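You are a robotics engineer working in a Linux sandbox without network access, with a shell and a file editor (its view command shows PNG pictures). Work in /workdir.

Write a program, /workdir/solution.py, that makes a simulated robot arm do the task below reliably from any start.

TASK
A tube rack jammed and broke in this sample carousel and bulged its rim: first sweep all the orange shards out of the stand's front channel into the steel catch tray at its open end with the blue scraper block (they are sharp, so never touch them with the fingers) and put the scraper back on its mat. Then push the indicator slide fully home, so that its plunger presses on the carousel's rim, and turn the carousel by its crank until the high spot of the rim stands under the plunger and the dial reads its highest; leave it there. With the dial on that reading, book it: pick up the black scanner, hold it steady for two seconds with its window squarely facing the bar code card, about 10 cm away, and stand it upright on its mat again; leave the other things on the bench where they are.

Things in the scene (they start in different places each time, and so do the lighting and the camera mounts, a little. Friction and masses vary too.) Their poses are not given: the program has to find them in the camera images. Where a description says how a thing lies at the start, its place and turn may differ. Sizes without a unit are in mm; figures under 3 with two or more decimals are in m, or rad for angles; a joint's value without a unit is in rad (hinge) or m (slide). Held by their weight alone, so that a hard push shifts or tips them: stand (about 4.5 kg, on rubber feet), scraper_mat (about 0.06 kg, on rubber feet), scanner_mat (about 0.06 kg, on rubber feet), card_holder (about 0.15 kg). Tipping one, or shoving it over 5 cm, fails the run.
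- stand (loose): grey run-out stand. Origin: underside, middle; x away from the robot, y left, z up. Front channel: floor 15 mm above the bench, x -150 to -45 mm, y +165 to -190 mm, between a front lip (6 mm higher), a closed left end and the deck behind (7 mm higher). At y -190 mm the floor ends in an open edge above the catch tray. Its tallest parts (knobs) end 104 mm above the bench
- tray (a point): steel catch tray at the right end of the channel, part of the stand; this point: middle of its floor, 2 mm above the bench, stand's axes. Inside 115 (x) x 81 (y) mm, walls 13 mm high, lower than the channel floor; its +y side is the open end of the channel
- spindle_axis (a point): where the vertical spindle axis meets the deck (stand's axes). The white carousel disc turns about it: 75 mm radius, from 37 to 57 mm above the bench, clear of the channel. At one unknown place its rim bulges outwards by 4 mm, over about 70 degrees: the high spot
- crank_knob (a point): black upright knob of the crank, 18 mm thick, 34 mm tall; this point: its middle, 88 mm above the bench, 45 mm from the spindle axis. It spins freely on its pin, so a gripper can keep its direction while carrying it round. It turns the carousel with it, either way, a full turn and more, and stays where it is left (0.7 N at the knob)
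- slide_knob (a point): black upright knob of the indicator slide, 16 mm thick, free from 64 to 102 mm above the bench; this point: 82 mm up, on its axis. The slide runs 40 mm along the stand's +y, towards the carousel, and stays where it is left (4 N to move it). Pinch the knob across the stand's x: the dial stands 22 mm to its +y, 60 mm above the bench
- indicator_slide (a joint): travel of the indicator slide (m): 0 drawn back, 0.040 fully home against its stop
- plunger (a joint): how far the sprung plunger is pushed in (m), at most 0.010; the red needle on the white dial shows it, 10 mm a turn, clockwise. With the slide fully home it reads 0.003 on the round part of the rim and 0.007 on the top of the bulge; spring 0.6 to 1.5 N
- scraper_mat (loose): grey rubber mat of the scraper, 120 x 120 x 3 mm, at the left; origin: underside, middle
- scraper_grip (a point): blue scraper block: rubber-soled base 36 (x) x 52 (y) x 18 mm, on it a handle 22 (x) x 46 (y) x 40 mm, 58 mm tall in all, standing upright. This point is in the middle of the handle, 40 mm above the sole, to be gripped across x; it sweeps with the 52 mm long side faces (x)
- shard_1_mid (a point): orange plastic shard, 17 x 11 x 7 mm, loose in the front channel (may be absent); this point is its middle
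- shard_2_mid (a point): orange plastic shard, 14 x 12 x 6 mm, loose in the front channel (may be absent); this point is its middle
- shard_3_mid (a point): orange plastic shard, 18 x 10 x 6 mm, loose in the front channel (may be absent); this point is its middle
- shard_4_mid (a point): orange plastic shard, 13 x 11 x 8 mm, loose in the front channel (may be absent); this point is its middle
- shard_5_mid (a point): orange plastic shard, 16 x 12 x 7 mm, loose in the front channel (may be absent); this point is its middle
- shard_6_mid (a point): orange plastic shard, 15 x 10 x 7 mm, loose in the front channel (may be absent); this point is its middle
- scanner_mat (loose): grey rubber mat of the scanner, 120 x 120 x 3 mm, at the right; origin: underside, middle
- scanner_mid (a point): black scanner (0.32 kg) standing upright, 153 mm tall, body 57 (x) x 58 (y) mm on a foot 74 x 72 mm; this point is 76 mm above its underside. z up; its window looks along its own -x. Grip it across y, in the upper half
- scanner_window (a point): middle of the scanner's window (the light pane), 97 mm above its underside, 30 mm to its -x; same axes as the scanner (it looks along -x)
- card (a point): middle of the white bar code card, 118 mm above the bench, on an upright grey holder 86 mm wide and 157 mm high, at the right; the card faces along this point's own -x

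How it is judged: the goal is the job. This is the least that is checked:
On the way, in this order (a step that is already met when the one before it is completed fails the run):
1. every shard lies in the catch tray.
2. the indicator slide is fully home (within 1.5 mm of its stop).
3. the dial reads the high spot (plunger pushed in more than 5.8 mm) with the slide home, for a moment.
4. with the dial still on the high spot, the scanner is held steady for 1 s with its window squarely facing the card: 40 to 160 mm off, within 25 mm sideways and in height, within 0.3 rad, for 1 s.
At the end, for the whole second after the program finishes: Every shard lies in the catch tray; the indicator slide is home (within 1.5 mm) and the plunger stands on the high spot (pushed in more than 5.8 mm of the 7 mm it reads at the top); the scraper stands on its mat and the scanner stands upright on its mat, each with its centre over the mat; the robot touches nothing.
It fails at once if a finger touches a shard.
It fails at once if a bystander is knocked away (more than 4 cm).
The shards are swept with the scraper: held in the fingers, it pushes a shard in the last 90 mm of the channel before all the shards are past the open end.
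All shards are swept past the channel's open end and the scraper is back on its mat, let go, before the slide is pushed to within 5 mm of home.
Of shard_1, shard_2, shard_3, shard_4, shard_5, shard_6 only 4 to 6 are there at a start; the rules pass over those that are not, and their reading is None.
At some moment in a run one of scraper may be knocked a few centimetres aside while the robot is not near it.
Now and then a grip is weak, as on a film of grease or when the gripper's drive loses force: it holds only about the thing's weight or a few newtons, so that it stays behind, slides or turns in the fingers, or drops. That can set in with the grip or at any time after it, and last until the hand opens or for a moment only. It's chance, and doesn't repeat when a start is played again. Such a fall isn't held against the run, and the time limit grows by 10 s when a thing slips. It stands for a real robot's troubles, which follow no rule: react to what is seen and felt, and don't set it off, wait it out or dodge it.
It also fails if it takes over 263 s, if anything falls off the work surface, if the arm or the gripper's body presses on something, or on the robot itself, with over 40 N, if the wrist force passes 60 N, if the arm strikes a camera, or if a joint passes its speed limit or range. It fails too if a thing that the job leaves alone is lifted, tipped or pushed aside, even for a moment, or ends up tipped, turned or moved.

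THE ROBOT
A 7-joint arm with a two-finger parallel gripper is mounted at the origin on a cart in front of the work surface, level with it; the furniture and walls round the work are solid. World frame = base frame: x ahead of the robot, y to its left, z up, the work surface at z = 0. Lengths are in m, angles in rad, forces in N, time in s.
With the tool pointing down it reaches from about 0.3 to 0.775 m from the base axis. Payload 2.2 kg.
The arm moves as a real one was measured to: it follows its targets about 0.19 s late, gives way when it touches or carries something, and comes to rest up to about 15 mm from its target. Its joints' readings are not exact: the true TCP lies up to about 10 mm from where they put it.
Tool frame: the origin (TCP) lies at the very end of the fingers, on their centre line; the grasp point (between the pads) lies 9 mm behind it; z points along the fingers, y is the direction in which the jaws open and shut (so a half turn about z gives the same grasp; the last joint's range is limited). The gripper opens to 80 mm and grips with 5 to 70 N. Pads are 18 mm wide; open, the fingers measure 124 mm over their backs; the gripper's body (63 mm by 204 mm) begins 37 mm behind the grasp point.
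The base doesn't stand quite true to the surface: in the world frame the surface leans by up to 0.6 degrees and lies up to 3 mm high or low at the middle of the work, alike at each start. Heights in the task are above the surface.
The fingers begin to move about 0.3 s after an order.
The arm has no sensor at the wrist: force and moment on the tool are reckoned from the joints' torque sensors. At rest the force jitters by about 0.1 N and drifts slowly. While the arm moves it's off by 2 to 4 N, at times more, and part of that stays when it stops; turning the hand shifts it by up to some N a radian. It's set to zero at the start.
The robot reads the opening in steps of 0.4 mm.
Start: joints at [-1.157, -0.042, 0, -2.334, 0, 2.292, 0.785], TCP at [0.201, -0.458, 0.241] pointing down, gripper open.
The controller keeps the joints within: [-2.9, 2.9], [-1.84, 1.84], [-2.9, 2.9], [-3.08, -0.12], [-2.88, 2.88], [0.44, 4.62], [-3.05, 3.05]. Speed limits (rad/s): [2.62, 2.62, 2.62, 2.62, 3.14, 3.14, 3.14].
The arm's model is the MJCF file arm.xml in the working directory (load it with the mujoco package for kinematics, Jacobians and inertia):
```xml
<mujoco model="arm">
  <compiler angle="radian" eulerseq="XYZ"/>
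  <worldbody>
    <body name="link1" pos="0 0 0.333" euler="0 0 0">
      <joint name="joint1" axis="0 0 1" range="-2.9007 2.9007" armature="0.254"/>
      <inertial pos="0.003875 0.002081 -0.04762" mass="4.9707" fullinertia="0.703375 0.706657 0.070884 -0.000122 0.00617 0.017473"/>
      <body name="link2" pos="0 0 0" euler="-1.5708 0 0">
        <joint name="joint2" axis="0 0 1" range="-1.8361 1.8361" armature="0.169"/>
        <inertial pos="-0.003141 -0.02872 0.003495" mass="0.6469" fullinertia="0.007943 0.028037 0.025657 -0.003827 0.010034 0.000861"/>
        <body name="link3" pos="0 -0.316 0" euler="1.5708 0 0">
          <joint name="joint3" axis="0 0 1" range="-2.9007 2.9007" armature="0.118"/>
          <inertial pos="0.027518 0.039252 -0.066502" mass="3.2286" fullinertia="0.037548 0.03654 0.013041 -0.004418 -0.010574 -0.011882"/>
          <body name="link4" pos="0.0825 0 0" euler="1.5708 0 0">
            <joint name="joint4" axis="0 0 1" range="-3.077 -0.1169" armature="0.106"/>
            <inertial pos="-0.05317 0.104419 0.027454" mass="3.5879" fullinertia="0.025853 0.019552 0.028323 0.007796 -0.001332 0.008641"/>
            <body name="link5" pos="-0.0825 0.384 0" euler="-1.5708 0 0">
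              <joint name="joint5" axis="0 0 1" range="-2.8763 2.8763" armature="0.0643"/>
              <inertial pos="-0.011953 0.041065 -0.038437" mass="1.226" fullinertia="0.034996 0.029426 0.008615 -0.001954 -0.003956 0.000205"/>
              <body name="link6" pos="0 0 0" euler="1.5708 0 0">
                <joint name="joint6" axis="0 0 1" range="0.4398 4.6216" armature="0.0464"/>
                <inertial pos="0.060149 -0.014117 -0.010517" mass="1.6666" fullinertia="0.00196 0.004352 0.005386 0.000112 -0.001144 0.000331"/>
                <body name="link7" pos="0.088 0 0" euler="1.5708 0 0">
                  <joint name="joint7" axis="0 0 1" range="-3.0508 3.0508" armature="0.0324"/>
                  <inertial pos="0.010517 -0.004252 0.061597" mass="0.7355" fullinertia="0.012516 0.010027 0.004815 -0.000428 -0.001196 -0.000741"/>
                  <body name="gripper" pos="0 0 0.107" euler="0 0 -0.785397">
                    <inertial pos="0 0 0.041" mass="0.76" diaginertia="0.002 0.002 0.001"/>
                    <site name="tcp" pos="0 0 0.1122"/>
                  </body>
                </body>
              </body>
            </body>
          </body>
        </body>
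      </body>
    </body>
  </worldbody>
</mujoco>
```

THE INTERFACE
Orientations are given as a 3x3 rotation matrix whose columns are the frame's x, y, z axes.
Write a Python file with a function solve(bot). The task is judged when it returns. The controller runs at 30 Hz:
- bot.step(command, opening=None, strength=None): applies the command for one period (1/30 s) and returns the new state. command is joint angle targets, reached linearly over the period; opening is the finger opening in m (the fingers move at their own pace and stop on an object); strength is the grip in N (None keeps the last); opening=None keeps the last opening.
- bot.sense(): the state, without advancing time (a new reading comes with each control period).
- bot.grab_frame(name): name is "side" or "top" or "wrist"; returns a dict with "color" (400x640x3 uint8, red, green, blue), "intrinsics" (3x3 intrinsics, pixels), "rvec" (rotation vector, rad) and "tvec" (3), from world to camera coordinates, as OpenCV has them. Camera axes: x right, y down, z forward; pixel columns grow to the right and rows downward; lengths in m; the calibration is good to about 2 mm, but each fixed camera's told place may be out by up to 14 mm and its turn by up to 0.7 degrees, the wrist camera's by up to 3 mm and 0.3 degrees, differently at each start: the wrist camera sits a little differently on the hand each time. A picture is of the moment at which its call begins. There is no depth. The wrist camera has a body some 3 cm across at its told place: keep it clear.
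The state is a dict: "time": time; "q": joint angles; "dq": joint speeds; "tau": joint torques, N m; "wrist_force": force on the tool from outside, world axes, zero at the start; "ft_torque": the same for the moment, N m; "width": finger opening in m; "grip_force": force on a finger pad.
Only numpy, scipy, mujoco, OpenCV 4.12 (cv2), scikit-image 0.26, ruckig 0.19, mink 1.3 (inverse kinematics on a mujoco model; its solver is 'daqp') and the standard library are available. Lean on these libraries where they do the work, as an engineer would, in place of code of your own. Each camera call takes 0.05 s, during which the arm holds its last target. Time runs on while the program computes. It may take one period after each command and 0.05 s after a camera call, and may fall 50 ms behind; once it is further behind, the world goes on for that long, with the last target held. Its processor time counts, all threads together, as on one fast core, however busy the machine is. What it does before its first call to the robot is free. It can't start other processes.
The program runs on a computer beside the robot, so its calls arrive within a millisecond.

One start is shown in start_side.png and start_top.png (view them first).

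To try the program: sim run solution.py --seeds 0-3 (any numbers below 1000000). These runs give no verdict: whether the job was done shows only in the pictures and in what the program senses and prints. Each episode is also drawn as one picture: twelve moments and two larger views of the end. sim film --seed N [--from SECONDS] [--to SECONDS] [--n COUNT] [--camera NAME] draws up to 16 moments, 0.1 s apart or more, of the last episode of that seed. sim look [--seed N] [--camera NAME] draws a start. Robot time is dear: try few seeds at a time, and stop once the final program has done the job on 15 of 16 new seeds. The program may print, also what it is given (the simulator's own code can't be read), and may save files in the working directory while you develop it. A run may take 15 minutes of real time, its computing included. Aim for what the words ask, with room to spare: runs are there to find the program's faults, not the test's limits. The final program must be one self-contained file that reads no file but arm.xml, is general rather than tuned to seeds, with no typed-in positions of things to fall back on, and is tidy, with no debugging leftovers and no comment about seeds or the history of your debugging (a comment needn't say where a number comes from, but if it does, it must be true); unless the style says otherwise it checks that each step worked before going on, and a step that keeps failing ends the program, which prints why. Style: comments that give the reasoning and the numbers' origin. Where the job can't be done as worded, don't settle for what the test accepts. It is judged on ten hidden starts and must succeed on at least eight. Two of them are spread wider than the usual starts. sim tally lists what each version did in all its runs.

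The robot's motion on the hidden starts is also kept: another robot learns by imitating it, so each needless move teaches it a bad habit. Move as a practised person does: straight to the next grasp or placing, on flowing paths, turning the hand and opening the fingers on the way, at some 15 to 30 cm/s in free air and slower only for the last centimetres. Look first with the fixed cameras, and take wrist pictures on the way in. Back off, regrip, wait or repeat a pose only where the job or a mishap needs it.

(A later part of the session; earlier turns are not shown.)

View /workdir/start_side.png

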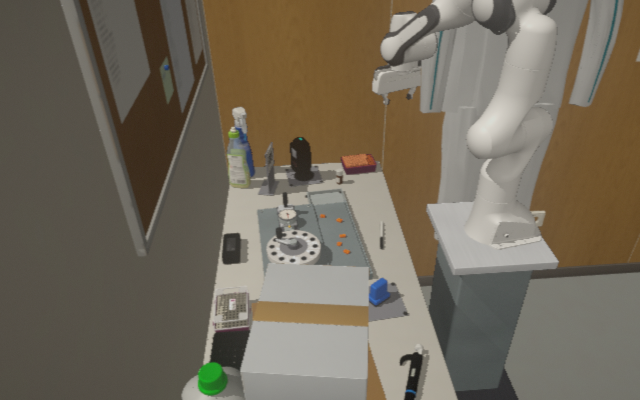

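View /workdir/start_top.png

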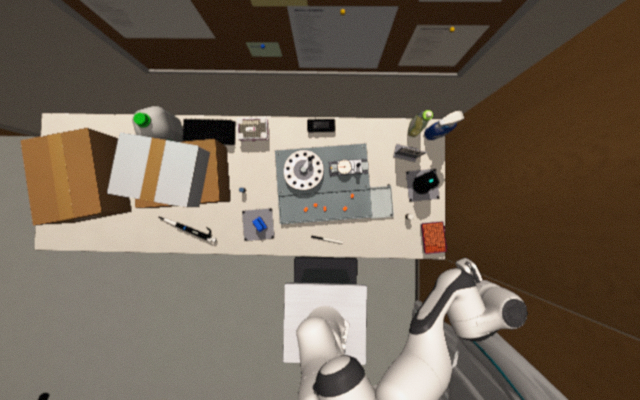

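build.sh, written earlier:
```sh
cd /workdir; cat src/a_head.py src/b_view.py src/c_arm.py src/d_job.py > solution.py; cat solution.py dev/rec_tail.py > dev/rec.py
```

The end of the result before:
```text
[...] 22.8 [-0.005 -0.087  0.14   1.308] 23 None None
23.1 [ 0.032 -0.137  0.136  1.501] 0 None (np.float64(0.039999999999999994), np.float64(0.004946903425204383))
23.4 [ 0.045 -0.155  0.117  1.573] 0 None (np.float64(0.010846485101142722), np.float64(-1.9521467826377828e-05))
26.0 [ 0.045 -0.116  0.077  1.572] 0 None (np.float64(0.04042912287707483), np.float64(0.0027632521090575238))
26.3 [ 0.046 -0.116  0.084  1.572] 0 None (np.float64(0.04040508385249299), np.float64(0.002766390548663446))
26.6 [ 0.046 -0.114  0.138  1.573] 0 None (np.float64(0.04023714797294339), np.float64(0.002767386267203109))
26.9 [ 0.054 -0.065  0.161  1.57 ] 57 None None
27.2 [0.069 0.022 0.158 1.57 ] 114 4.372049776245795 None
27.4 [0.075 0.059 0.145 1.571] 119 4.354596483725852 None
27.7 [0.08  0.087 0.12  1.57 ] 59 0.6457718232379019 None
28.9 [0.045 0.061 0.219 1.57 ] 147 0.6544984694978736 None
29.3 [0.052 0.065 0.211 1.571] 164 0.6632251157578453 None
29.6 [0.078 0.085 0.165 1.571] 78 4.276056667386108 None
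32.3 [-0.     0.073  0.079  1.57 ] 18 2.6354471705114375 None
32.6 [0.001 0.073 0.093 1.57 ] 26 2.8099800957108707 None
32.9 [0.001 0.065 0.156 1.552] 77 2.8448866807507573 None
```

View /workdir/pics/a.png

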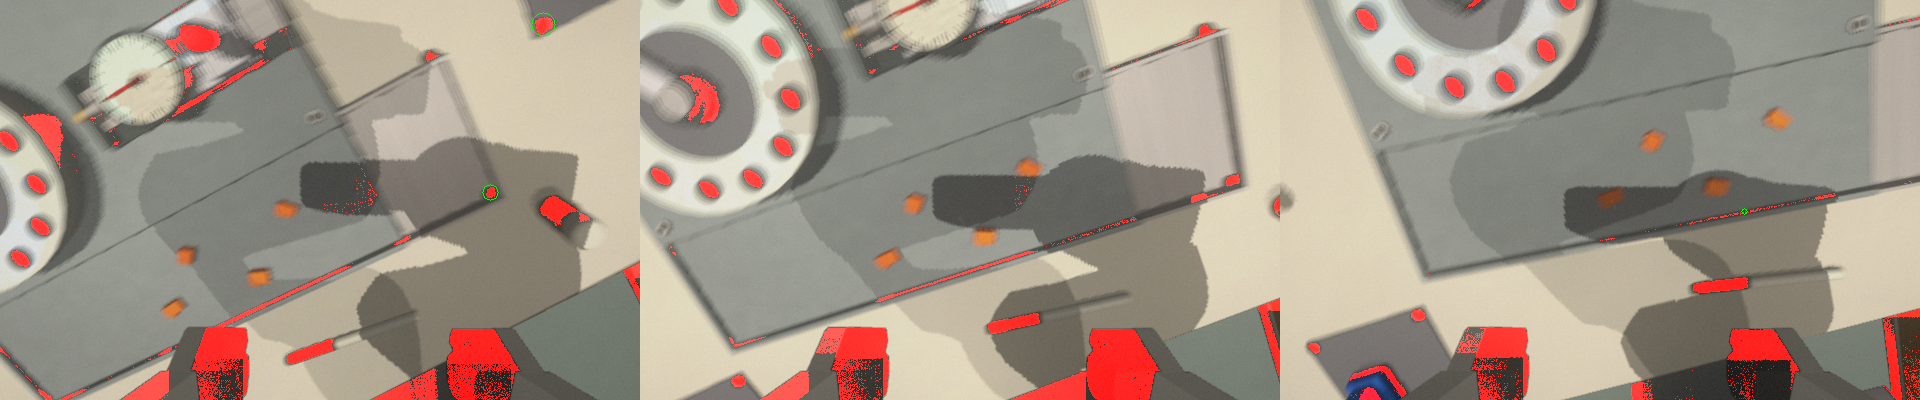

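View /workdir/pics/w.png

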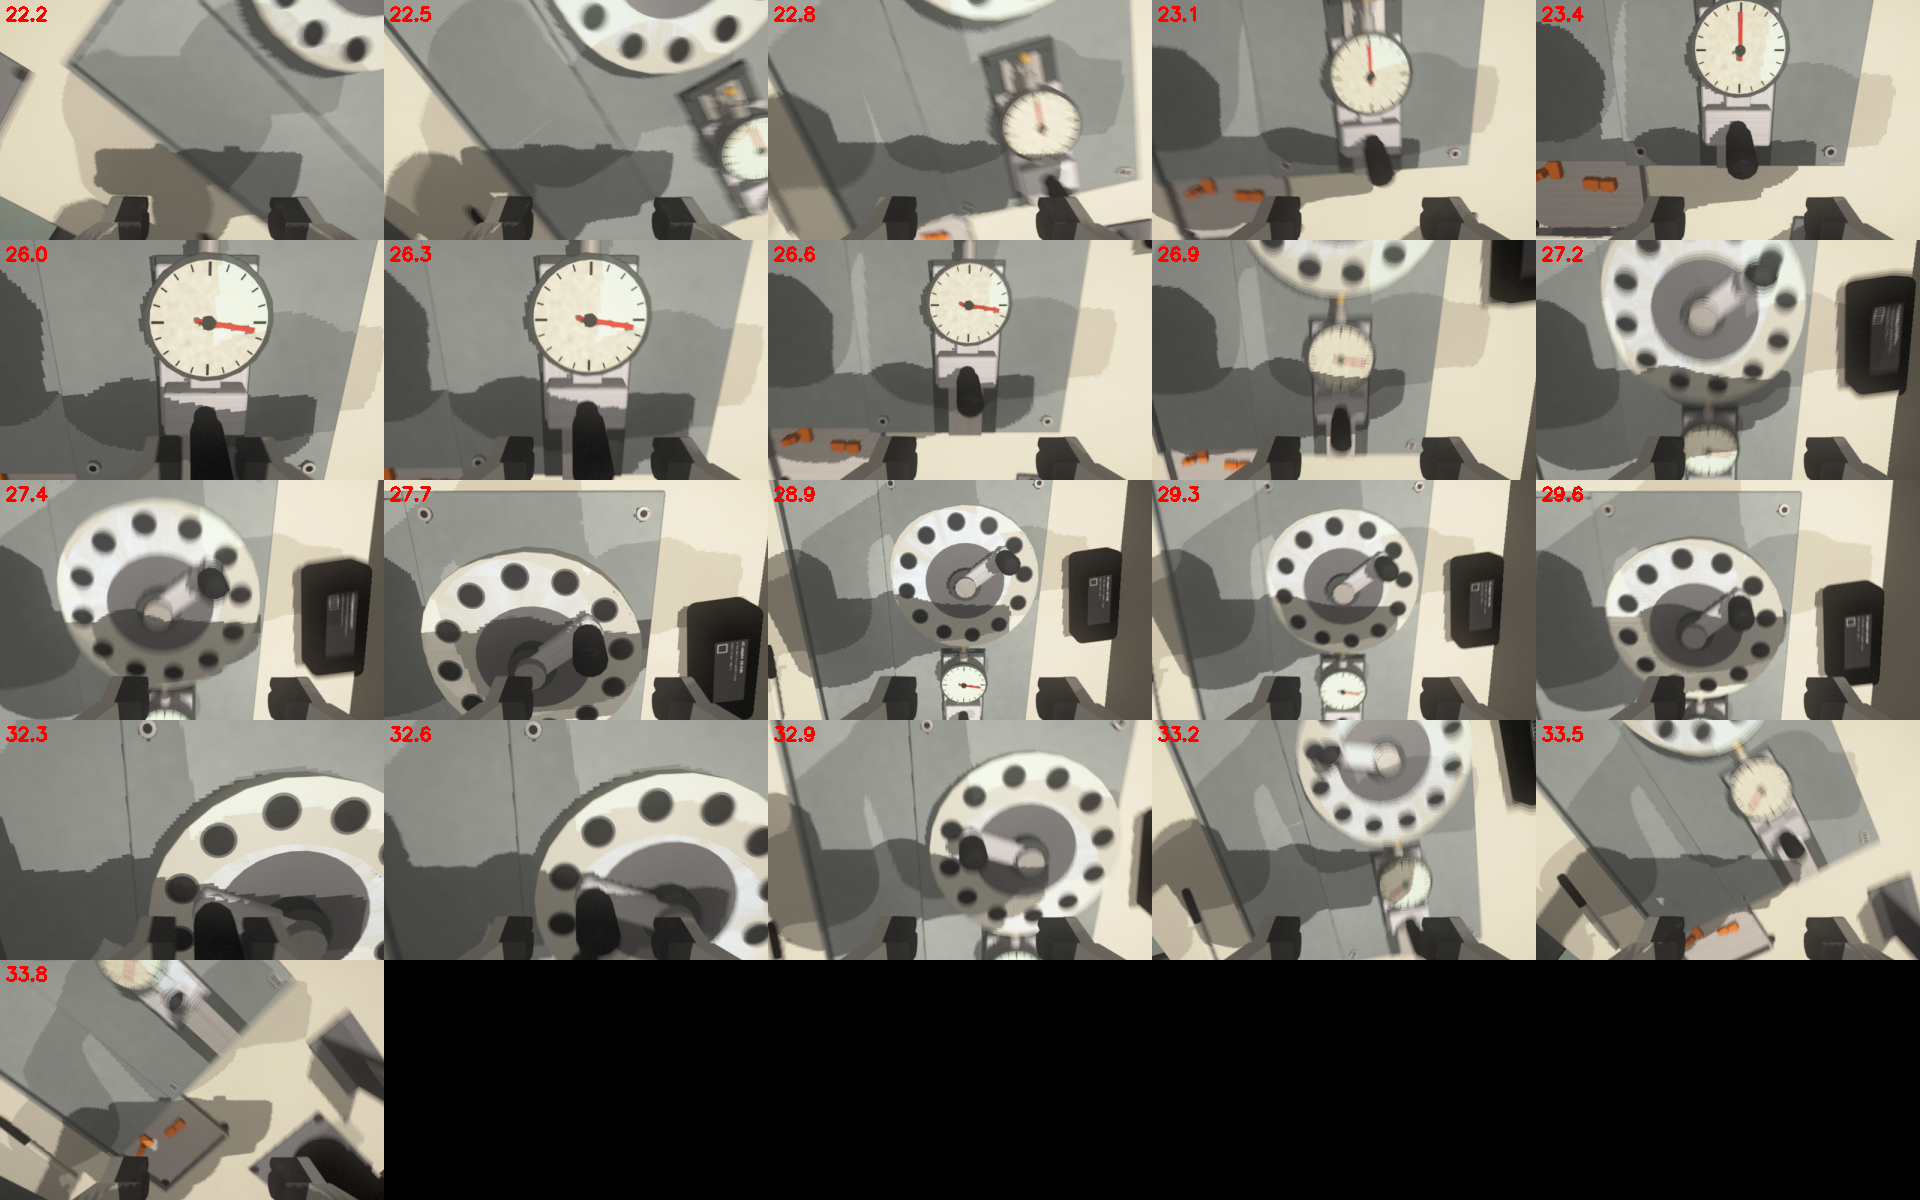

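```bash
cd /workdir && cat > dev/t_flip.py <<'E'
import mujoco,numpy as np,itertools,sys
from scipy.interpolate import CubicSpline
from multiprocessing import Pool
def run(mg,mf,mass,du,dz,a=.007,pre=.003,zend=.021,T=.7,a2=None,uend=.046,W=.066,k=800,dens=1,show=False):
    a2=a2 or a
    xml=f'''<mujoco><option timestep=".001" cone="elliptic" impratio="10" integrator="implicitfast"/><default><geom solref=".004 1"/></default><worldbody>
<geom type="plane" size="1 1 1" friction="{mg}" priority="1"/>
<body pos="0 0 0"><freejoint/><geom type="box" size=".009 .026 .018" pos="-.009 0 .018" mass="{mass*.45*dens}"/><geom type="box" size=".02 .023 .011" pos="-.038 0 .018" mass="{mass*.55}"/></body>
<body gravcomp="1"><joint type="slide" axis="1 0 0" damping="80"/><joint type="slide" axis="0 0 1" damping="80"/><geom type="box" size=".005 .009 .025" pos=".005 0 .025" friction="{mf}" priority="2" mass="4"/><geom type="box" size=".005 .009 .025" pos="{-W-.005} 0 .025" friction="{mf}" priority="2" mass=".1"/><geom type="box" size=".1 .03 .01" pos="{-W/2} 0 .056" mass=".1"/></body></worldbody></mujoco>'''
    m=mujoco.MjModel.from_xml_string(xml);d=mujoco.MjData(m)
    th=np.linspace(0,np.arccos(zend/np.hypot(a2,.036))+np.arctan2(a2,.036),7);A=np.linspace(a,a2,7)
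    P=np.vstack([[-.0065-a,.0386],np.c_[-A*np.cos(th)+.036*np.sin(th),A*np.sin(th)+.036*np.cos(th)]])
    P[:,1]-=pre*np.interp(np.arange(8),[0,5,7],[1,1,0]);P=np.vstack([P,[uend,zend]])+[du,dz]
    s=np.r_[0,np.cumsum(np.linalg.norm(np.diff(P,axis=0),axis=1))];C=CubicSpline(s/s[-1],P)
    sm=lambda x:(lambda y:y*y*(3-2*y))(np.clip(x,0,1));t=np.arange(0,T+1.8,.001)
    r=C(sm((t-.9)/T));r[:,1]+=.02*(1-sm((t-.4)/.4))+.06*sm((t-.9-T)/.6);v=np.gradient(r,.001,axis=0);ff=k*r+80*v+4.2*np.gradient(v,.001,axis=0)
    d.qpos[7:]=r[0]
    for i in range(len(t)):
        d.qfrc_applied[6:]=ff[i]-k*d.qpos[7:];mujoco.mj_step(m,d)
        if show and i%60==0 and i>600: print(i,(r[i]*1e3).round(1),(d.qpos[7:]*1e3).round(1),'pivot',(d.qpos[[0,2]]*1e3).round(1),'th',np.degrees(np.arctan2(-d.xmat[1][6],d.xmat[1][0])).round())
    return -d.xmat[1][6]>.98
ERR=((0,0),(.0025,0),(-.0025,0),(0,.002),(0,-.003),(.002,.002))
FR=((.3,.8),(.5,.6),(.5,1.),(.9,1.2))
def ev(p): return p,[''.join('#' if run(mg,mf,.08,du,dz,*p) else '.' for du,dz in ERR) for mg,mf in FR]
if __name__=='__main__':
  run(.5,1,.08,0,0,show=True)
  with Pool(4) as P: R=P.map(ev,[(a,pre,z,T,a2) for a,a2 in ((.007,.012),(.010,.010),(.010,.014),(.013,.013),(.013,.017)) for pre in (.003,.006) for z in (.021,.018) for T in (.9,1.5)])
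  for p,o in sorted(R,key=lambda r:-''.join(r[1]).count('#'))[:14]: print(p,o)
E
time python dev/t_flip.py
```

```text
660 [-13.5  41.2] [-13.5  41.2] pivot [-0.8  3.1] th -10.0
720 [-13.5  37.7] [-13.3  38.2] pivot [-0.8  2.8] th -10.0
780 [-13.5  35.7] [-12.7  38.3] pivot [-0.7  2.7] th -9.0
840 [-13.5  35.6] [-12.7  38.3] pivot [-0.7  2.7] th -9.0
900 [-13.5  35.6] [-12.8  38.3] pivot [-0.8  2.7] th -9.0
960 [-12.3  34.6] [-11.5  37.8] pivot [-0.7  2.1] th -7.0
1020 [-9.  33.2] [-8.1 36.6] pivot [-0.6  0.6] th -2.0
1080 [-3.6 33.3] [-3.2 36.3] pivot [-0.5 -0. ] th 4.0
1140 [ 3.2 33.6] [ 3.1 35.9] pivot [0.4 2.3] th -7.0
1200 [10.7 32.1] [10.6 33.3] pivot [-0.7  3.1] th -10.0
1260 [18.1 28.8] [18.  29.1] pivot [-0.7  3.1] th -10.0
1320 [25.2 25.1] [25.2 25.1] pivot [-0.3  3. ] th -10.0
1380 [30.9 20.3] [28.2 25.3] pivot [2.6 3.1] th -10.0
1440 [36.1 17.4] [31.7 25.4] pivot [6.2 3.1] th -10.0
1500 [41.2 18.1] [37.1 25.5] pivot [11.3  3.2] th -10.0
1560 [45.1 20.3] [42.  25.6] pivot [15.8  3.1] th -10.0
1620 [46.  21.2] [43.3 25.6] pivot [17.1  3.1] th -10.0
1680 [46.  23.9] [44.2 27. ] pivot [17.1  3.1] th -10.0
1740 [46.  29.3] [45.1 30.8] pivot [17.1  3.1] th -10.0
1800 [46.  36.6] [45.8 37. ] pivot [17.1  3.1] th -10.0
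1860 [46. 45.] [46.1 45. ] pivot [17.1  3.1] th -10.0
1920 [46. 54.] [46.1 53.9] pivot [17.1  3.1] th -10.0
1980 [46.  62.7] [46.1 62.7] pivot [17.1  3.1] th -10.0
2040 [46.  70.5] [46.1 70.5] pivot [17.1  3.1] th -10.0
2100 [46.  76.6] [46.  76.6] pivot [17.1  3.1] th -10.0
2160 [46.  80.2] [46.  80.3] pivot [17.1  3.1] th -10.0
2220 [46. 81.] [46. 81.] pivot [17.1  3.1] th -10.0
2280 [46. 81.] [46. 81.] pivot [17.1  3.1] th -10.0
2340 [46. 81.] [46. 81.] pivot [17.1  3.1] th -10.0
2400 [46. 81.] [46. 81.] pivot [17.1  3.1] th -10.0
2460 [46. 81.] [46. 81.] pivot [17.1  3.1] th -10.0
(0.01, 0.006, 0.018, 1.5, 0.01) ['###.##', '######', '######', '######']
(0.007, 0.006, 0.018, 1.5, 0.012) ['#####.', '######', '#####.', '######']
(0.01, 0.006, 0.021, 1.5, 0.01) ['###.#.', '######', '######', '######']
(0.01, 0.006, 0.018, 1.5, 0.014) ['###.#.', '######', '######', '######']
(0.01, 0.006, 0.021, 1.5, 0.014) ['###.#.', '######', '#####.', '######']
(0.013, 0.006, 0.018, 1.5, 0.013) ['##.##.', '###.##', '######', '######']
(0.007, 0.006, 0.021, 1.5, 0.012) ['#.#.#.', '######', '#####.', '######']
(0.013, 0.006, 0.021, 1.5, 0.013) ['##..#.', '###.##', '######', '######']
(0.013, 0.006, 0.021, 1.5, 0.017) ['##..#.', '###.#.', '######', '######']
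(0.013, 0.006, 0.018, 1.5, 0.017) ['##..#.', '###.#.', '######', '######']
(0.007, 0.006, 0.021, 0.9, 0.012) ['###.#.', '###.#.', '###.#.', '#####.']
(0.007, 0.006, 0.018, 0.9, 0.012) ['###.#.', '###.#.', '###.#.', '#####.']
(0.01, 0.006, 0.021, 0.9, 0.01) ['###.#.', '###.#.', '###.#.', '###.#.']
(0.01, 0.006, 0.018, 0.9, 0.01) ['###.#.', '###.#.', '###.#.', '###.#.']

real	0m33.642s
user	1m51.929s
sys	0m0.448s
```

```bash
cd /workdir && (cd dev && python - <<'E'
from ed import *
sub('b_view.py',('''def in_channel(xy):''','''def toppled(points):
    """The scraper's points after tipping over towards its +x, about the edge of its sole.

    It ends up on its base's upper edge and its handle's top, which is 7 mm narrower at 40 mm further
    on: 10 degrees past level.
    """
    width, _, height = SCRAPER_BASE
    on_its_side = (points - [width / 2, 0, height]) @ rotation([0, np.radians(100), 0]).T
    return on_its_side + [width / 2 + height, 0, 0]


TOPPLED_PARTS = tuple(toppled(part) for part in SCRAPER_PARTS)


def in_channel(xy):'''),
('''    """Pose (x, y, yaw) of the upright scraper, fitted to the blue outline; None if there is none.

    The yaw is that of the hand that grips it, so its long side lies along the heading.
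    """''','''    """The scraper's (x, y, yaw, side), fitted to the blue outline; None if it isn't seen.

    The yaw is that of the hand that grips it, so its long side lies along the heading. The side is
    0 if it stands, or 1 or -1 if it has toppled to the left or right of a stance at (x, y).
    """'''))
between('b_view.py','    def misfit(pose):\n        parts','def blade_end','''    def misfit(pose, parts):
        seen = [view.project(place(part, pose + [0, 0, np.pi / 2]) + lift) for part in parts]
        return np.minimum(*(outside_of(part, outline) for part in seen)) + 0.5    # pixel centres

    def fit(yaw, fallen):
        """Mean misfit in m, and the pose. Fallen, its middle lies 47 mm to the left of its stance."""
        start = np.r_[centre - fallen * 0.047 * heading(yaw + np.pi / 2), yaw]
        result = least_squares(misfit, start, args=[TOPPLED_PARTS if fallen else SCRAPER_PARTS],
                               loss="soft_l1", x_scale=[0.01, 0.01, 0.3], xtol=1e-3, ftol=1e-3, max_nfev=12)
        x, y, yaw = result.x
        return np.mean(np.abs(result.fun)) * pixel, (x, y, wrap(yaw, np.pi), fallen * np.sign(np.cos(yaw)))

    best = fit(near[2], False)
    # The patch's own long axis is the second guess, in case the block has been turned.
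    if not view.from_wrist or best[0] > 0.0008:
        best = min(best, fit(long_axis(view.on_plane(patch, 0.035)), False))
    global DBG
    DBG = [best] + [fit(near[2] + k * np.pi / 2, True) for k in range(4)]
    best = min(DBG)
    return np.array(best[1]) if best[0] < (0.0018 if view.from_wrist else 0.005) else None


''')
E
) && sh dev/build.sh && cat > dev/t_tmp.py <<'E'
from load import *
import time,glob
def go(v,near,lab):
    global DBG
    DBG=None;t=time.process_time();f=find_scraper(v,near,.2);t=time.process_time()-t
    if DBG: return '%s up %.2f ly %.2f'%(lab,DBG[0][0]*1e3,min(DBG[1:])[0]*1e3),f,t,[round(d[0]*1e3,1) for d in DBG[1:]]
R,V=load('39e9db')
for v in V:
    if v.t>39:
        r=go(v,np.r_[R['job']['mat'][:2],0],round(v.t,1))
        if r: print(*r)
for f in glob.glob('data/run_*.pkl'):
    h=f[9:15];R,V=load(h);near=np.r_[R['job']['mat'][:2],0]
    print(h,'TOP',[r[0] for n,s,f in R['pics'] if n=='top' and (r:=go(View.as_told(f).seen_from(R['job']['stand']),near,round(s['time'],1)))])
    print('   W',[r[0] for v in V if v.t<5 and v.width>.045 and (r:=go(v,near,round(v.t,1)))])
E
python dev/t_tmp.py 2>&1 | sed 's/np.float64//g'
```

```text
c08593 TOP []
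   W []
35a7fd TOP []
   W []
391661 TOP []
   W []
495bea TOP []
   W []
739b94 TOP []
   W []
70e914 TOP []
   W []
a33b1f TOP []
   W []
799514 TOP []
   W []
83e327 TOP []
   W []
a198ca TOP []
   W []
39e9db TOP []
   W []
78e5c3 TOP []
   W []
```

```bash
cd /workdir && sed -i "s/^    global DBG$/    G=find_scraper.__globals__/; s/    DBG=None;t=/    G['DBG']=None;t=/; s/^    if DBG: return/    DBG=G['DBG']\n    if DBG: return/" dev/t_tmp.py && python dev/t_tmp.py 2>&1 | sed 's/np.float64//g'
```

```text
39.5 up 5.76 ly 3.78 None 0.14736499699999994 [(3.8), (3.8), (4.2), (4.1)]
39.9 up 5.86 ly 3.06 None 0.19396305700000038 [(3.1), (3.1), (4.7), (3.7)]
40.2 up 3.54 ly 2.58 None 0.167062257 [(3.1), (4.0), (3.2), (2.6)]
40.3 up 2.77 ly 2.86 None 0.15556684600000015 [(2.9), (3.5), (3.1), (4.9)]
40.6 up 3.99 ly 2.22 None 0.15758661900000082 [(2.2), (3.4), (3.4), (5.1)]
41.6 up 2.04 ly 2.16 None 0.13180600799999986 [(2.2), (3.5), (3.2), (4.2)]
42.0 up 1.83 ly 2.24 None 0.15572579899999983 [(2.2), (3.4), (3.0), (4.4)]
42.3 up 2.86 ly 2.29 None 0.13859632100000052 [(2.3), (3.8), (3.0), (4.2)]
42.6 up 4.36 ly 2.09 None 0.14625708400000015 [(2.1), (3.9), (3.1), (3.5)]
42.9 up 3.81 ly 2.15 None 0.1487286060000006 [(2.1), (4.2), (3.3), (4.1)]
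43.2 up 3.21 ly 2.51 None 0.11504921199999973 [(2.5), (4.4), (4.0), (4.7)]
44.6 up 3.82 ly 2.11 None 0.1142443609999999 [(2.1), (4.1), (3.4), (4.1)]
45.0 up 3.81 ly 2.06 None 0.11491428199999998 [(2.1), (4.1), (3.4), (4.1)]
45.3 up 4.31 ly 1.98 None 0.12850536499999965 [(2.0), (4.0), (3.1), (4.0)]
45.6 up 4.28 ly 2.07 None 0.13366567899999993 [(2.1), (3.9), (3.1), (3.9)]
45.9 up 3.31 ly 2.25 None 0.1441645849999995 [(2.2), (3.9), (3.2), (4.3)]
46.1 up 3.38 ly 2.36 None 0.17210235700000087 [(2.4), (4.0), (3.3), (4.8)]
46.5 up 4.19 ly 2.57 None 0.1991990079999999 [(2.6), (4.1), (3.6), (5.2)]
47.5 up 3.19 ly 2.28 None 0.19575194700000065 [(2.3), (3.8), (3.2), (4.5)]
47.8 up 3.15 ly 2.14 None 0.11302142999999987 [(2.1), (3.7), (3.0), (4.7)]
48.2 up 3.19 ly 2.25 None 0.13305193100000068 [(2.3), (3.8), (3.0), (4.0)]
48.5 up 3.23 ly 2.22 None 0.12449212399999965 [(2.2), (3.8), (3.1), (4.0)]
48.8 up 3.22 ly 2.20 None 0.137191831 [(2.2), (3.8), (3.2), (4.3)]
49.0 up 3.44 ly 2.36 None 0.13480805999999923 [(2.4), (3.9), (3.3), (4.7)]
49.3 up 4.19 ly 2.54 None 0.12140816399999999 [(2.5), (4.2), (3.6), (5.2)]
50.3 up 3.24 ly 2.23 None 0.1291380560000004 [(2.2), (3.9), (3.1), (4.4)]
c08593 TOP ['0.0 up 1.14 ly 2.81', '21.6 up 1.43 ly 2.39', '40.6 up 1.41 ly 2.45']
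   W ['3.6 up 0.26 ly 4.17']
35a7fd TOP ['0.0 up 0.90 ly 2.80', '2.7 up 0.90 ly 2.75', '23.2 up 1.29 ly 3.10', '24.9 up 1.28 ly 2.80', '30.6 up 0.35 ly 2.94', '51.8 up 0.51 ly 2.64']
   W ['3.3 up 0.25 ly 2.26', '3.6 up 0.23 ly 3.97']
391661 TOP ['0.0 up 2.32 ly 3.05', '7.0 up 2.47 ly 3.11', '23.8 up 2.80 ly 3.03', '44.0 up 2.82 ly 3.04']
   W ['3.6 up 0.28 ly 3.50', '3.6 up 0.39 ly 3.05', '4.0 up 1.06 ly 3.82']
495bea TOP ['0.0 up 0.91 ly 3.14', '18.4 up 1.30 ly 2.52']
   W ['2.6 up 0.40 ly 1.38', '2.9 up 0.43 ly 2.64', '3.3 up 0.22 ly 2.77', '3.6 up 0.21 ly 3.81']
739b94 TOP ['0.0 up 1.05 ly 2.36', '21.4 up 0.79 ly 2.81', '25.3 up 0.79 ly 2.81', '28.7 up 0.82 ly 2.85', '32.1 up 0.76 ly 2.77']
   W ['3.3 up 0.49 ly 3.53', '3.6 up 0.24 ly 2.93', '3.9 up 0.20 ly 3.84']
70e914 TOP ['0.0 up 1.08 ly 2.34', '19.4 up 1.09 ly 2.38', '35.5 up 1.81 ly 3.25', '37.5 up 1.91 ly 3.28']
   W ['3.6 up 0.98 ly 3.29', '4.0 up 0.17 ly 3.74']
a33b1f TOP ['0.0 up 1.22 ly 2.97', '22.1 up 1.06 ly 3.07']
   W ['3.6 up 0.19 ly 3.60', '4.9 up 0.18 ly 3.20']
799514 TOP ['0.0 up 1.22 ly 2.44', '3.0 up 4.55 ly 3.25', '18.2 up 1.22 ly 2.26', '41.2 up 1.18 ly 2.49']
   W ['3.6 up 0.60 ly 2.49', '4.0 up 0.24 ly 4.76']
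83e327 TOP ['0.0 up 1.66 ly 2.85', '17.1 up 1.21 ly 2.68', '33.2 up 1.21 ly 2.68']
   W ['3.6 up 0.20 ly 4.66']
a198ca TOP ['0.0 up 1.69 ly 2.41', '19.1 up 1.85 ly 2.72', '43.2 up 2.03 ly 2.56']
   W ['3.3 up 0.33 ly 1.09', '3.6 up 0.26 ly 4.36']
39e9db TOP ['0.0 up 1.04 ly 2.76', '19.4 up 1.20 ly 2.75', '37.0 up 1.58 ly 1.80', '39.6 up 1.61 ly 1.74', '44.7 up 2.54 ly 2.40']
   W ['3.6 up 0.31 ly 3.69', '4.0 up 0.22 ly 4.12']
78e5c3 TOP ['0.0 up 0.87 ly 2.11', '19.9 up 1.36 ly 2.10']
   W ['3.6 up 0.19 ly 4.16']
```

```bash
cd /workdir && cat > dev/t_tmp2.py <<'E'
from load import *
G=find_scraper.__globals__
R,V=load('39e9db');I=[]
for v in V:
    if round(v.t,1) in (39.9,40.6,44.6,46.5):
        find_scraper(v,np.r_[R['job']['mat'][:2],0],.2);e,(x,y,yaw,s)=min(G['DBG'][1:]);print(e,x,y,yaw,s)
        im=v.color.copy();im[v.tinted('blue')>0,0]=120;im=cv2.resize(im,None,fx=3,fy=3)
        for p in TOPPLED_PARTS:
            q=v.project(place(p,np.r_[x,y,yaw+s*np.pi/2])+[0,0,MAT_Z]);cv2.polylines(im,[cv2.convexHull(((q+.5)*3).astype(np.int32))],True,(0,255,0))
        c=(q.mean(0)*3).astype(int).clip(300,[1620,900]);I.append(im[c[1]-300:c[1]+300,c[0]-300:c[0]+300])
save('a',grid(I,2))
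E
python dev/t_tmp2.py
```

View /workdir/pics/a.png

```text
0.0030633772418532886 -0.17992005323939478 0.3545470978385137 -0.08730419502370035 1.0
0.0022178640771780005 -0.1748342984989033 0.36018643626492985 -0.007293012569229429 1.0
0.0021052885970347045 -0.1829200643008429 0.3584917500394066 -0.1606105330131664 1.0
0.0025654396812289674 -0.18155990894037177 0.35826211427455434 -0.1449930123851253 1.0
```

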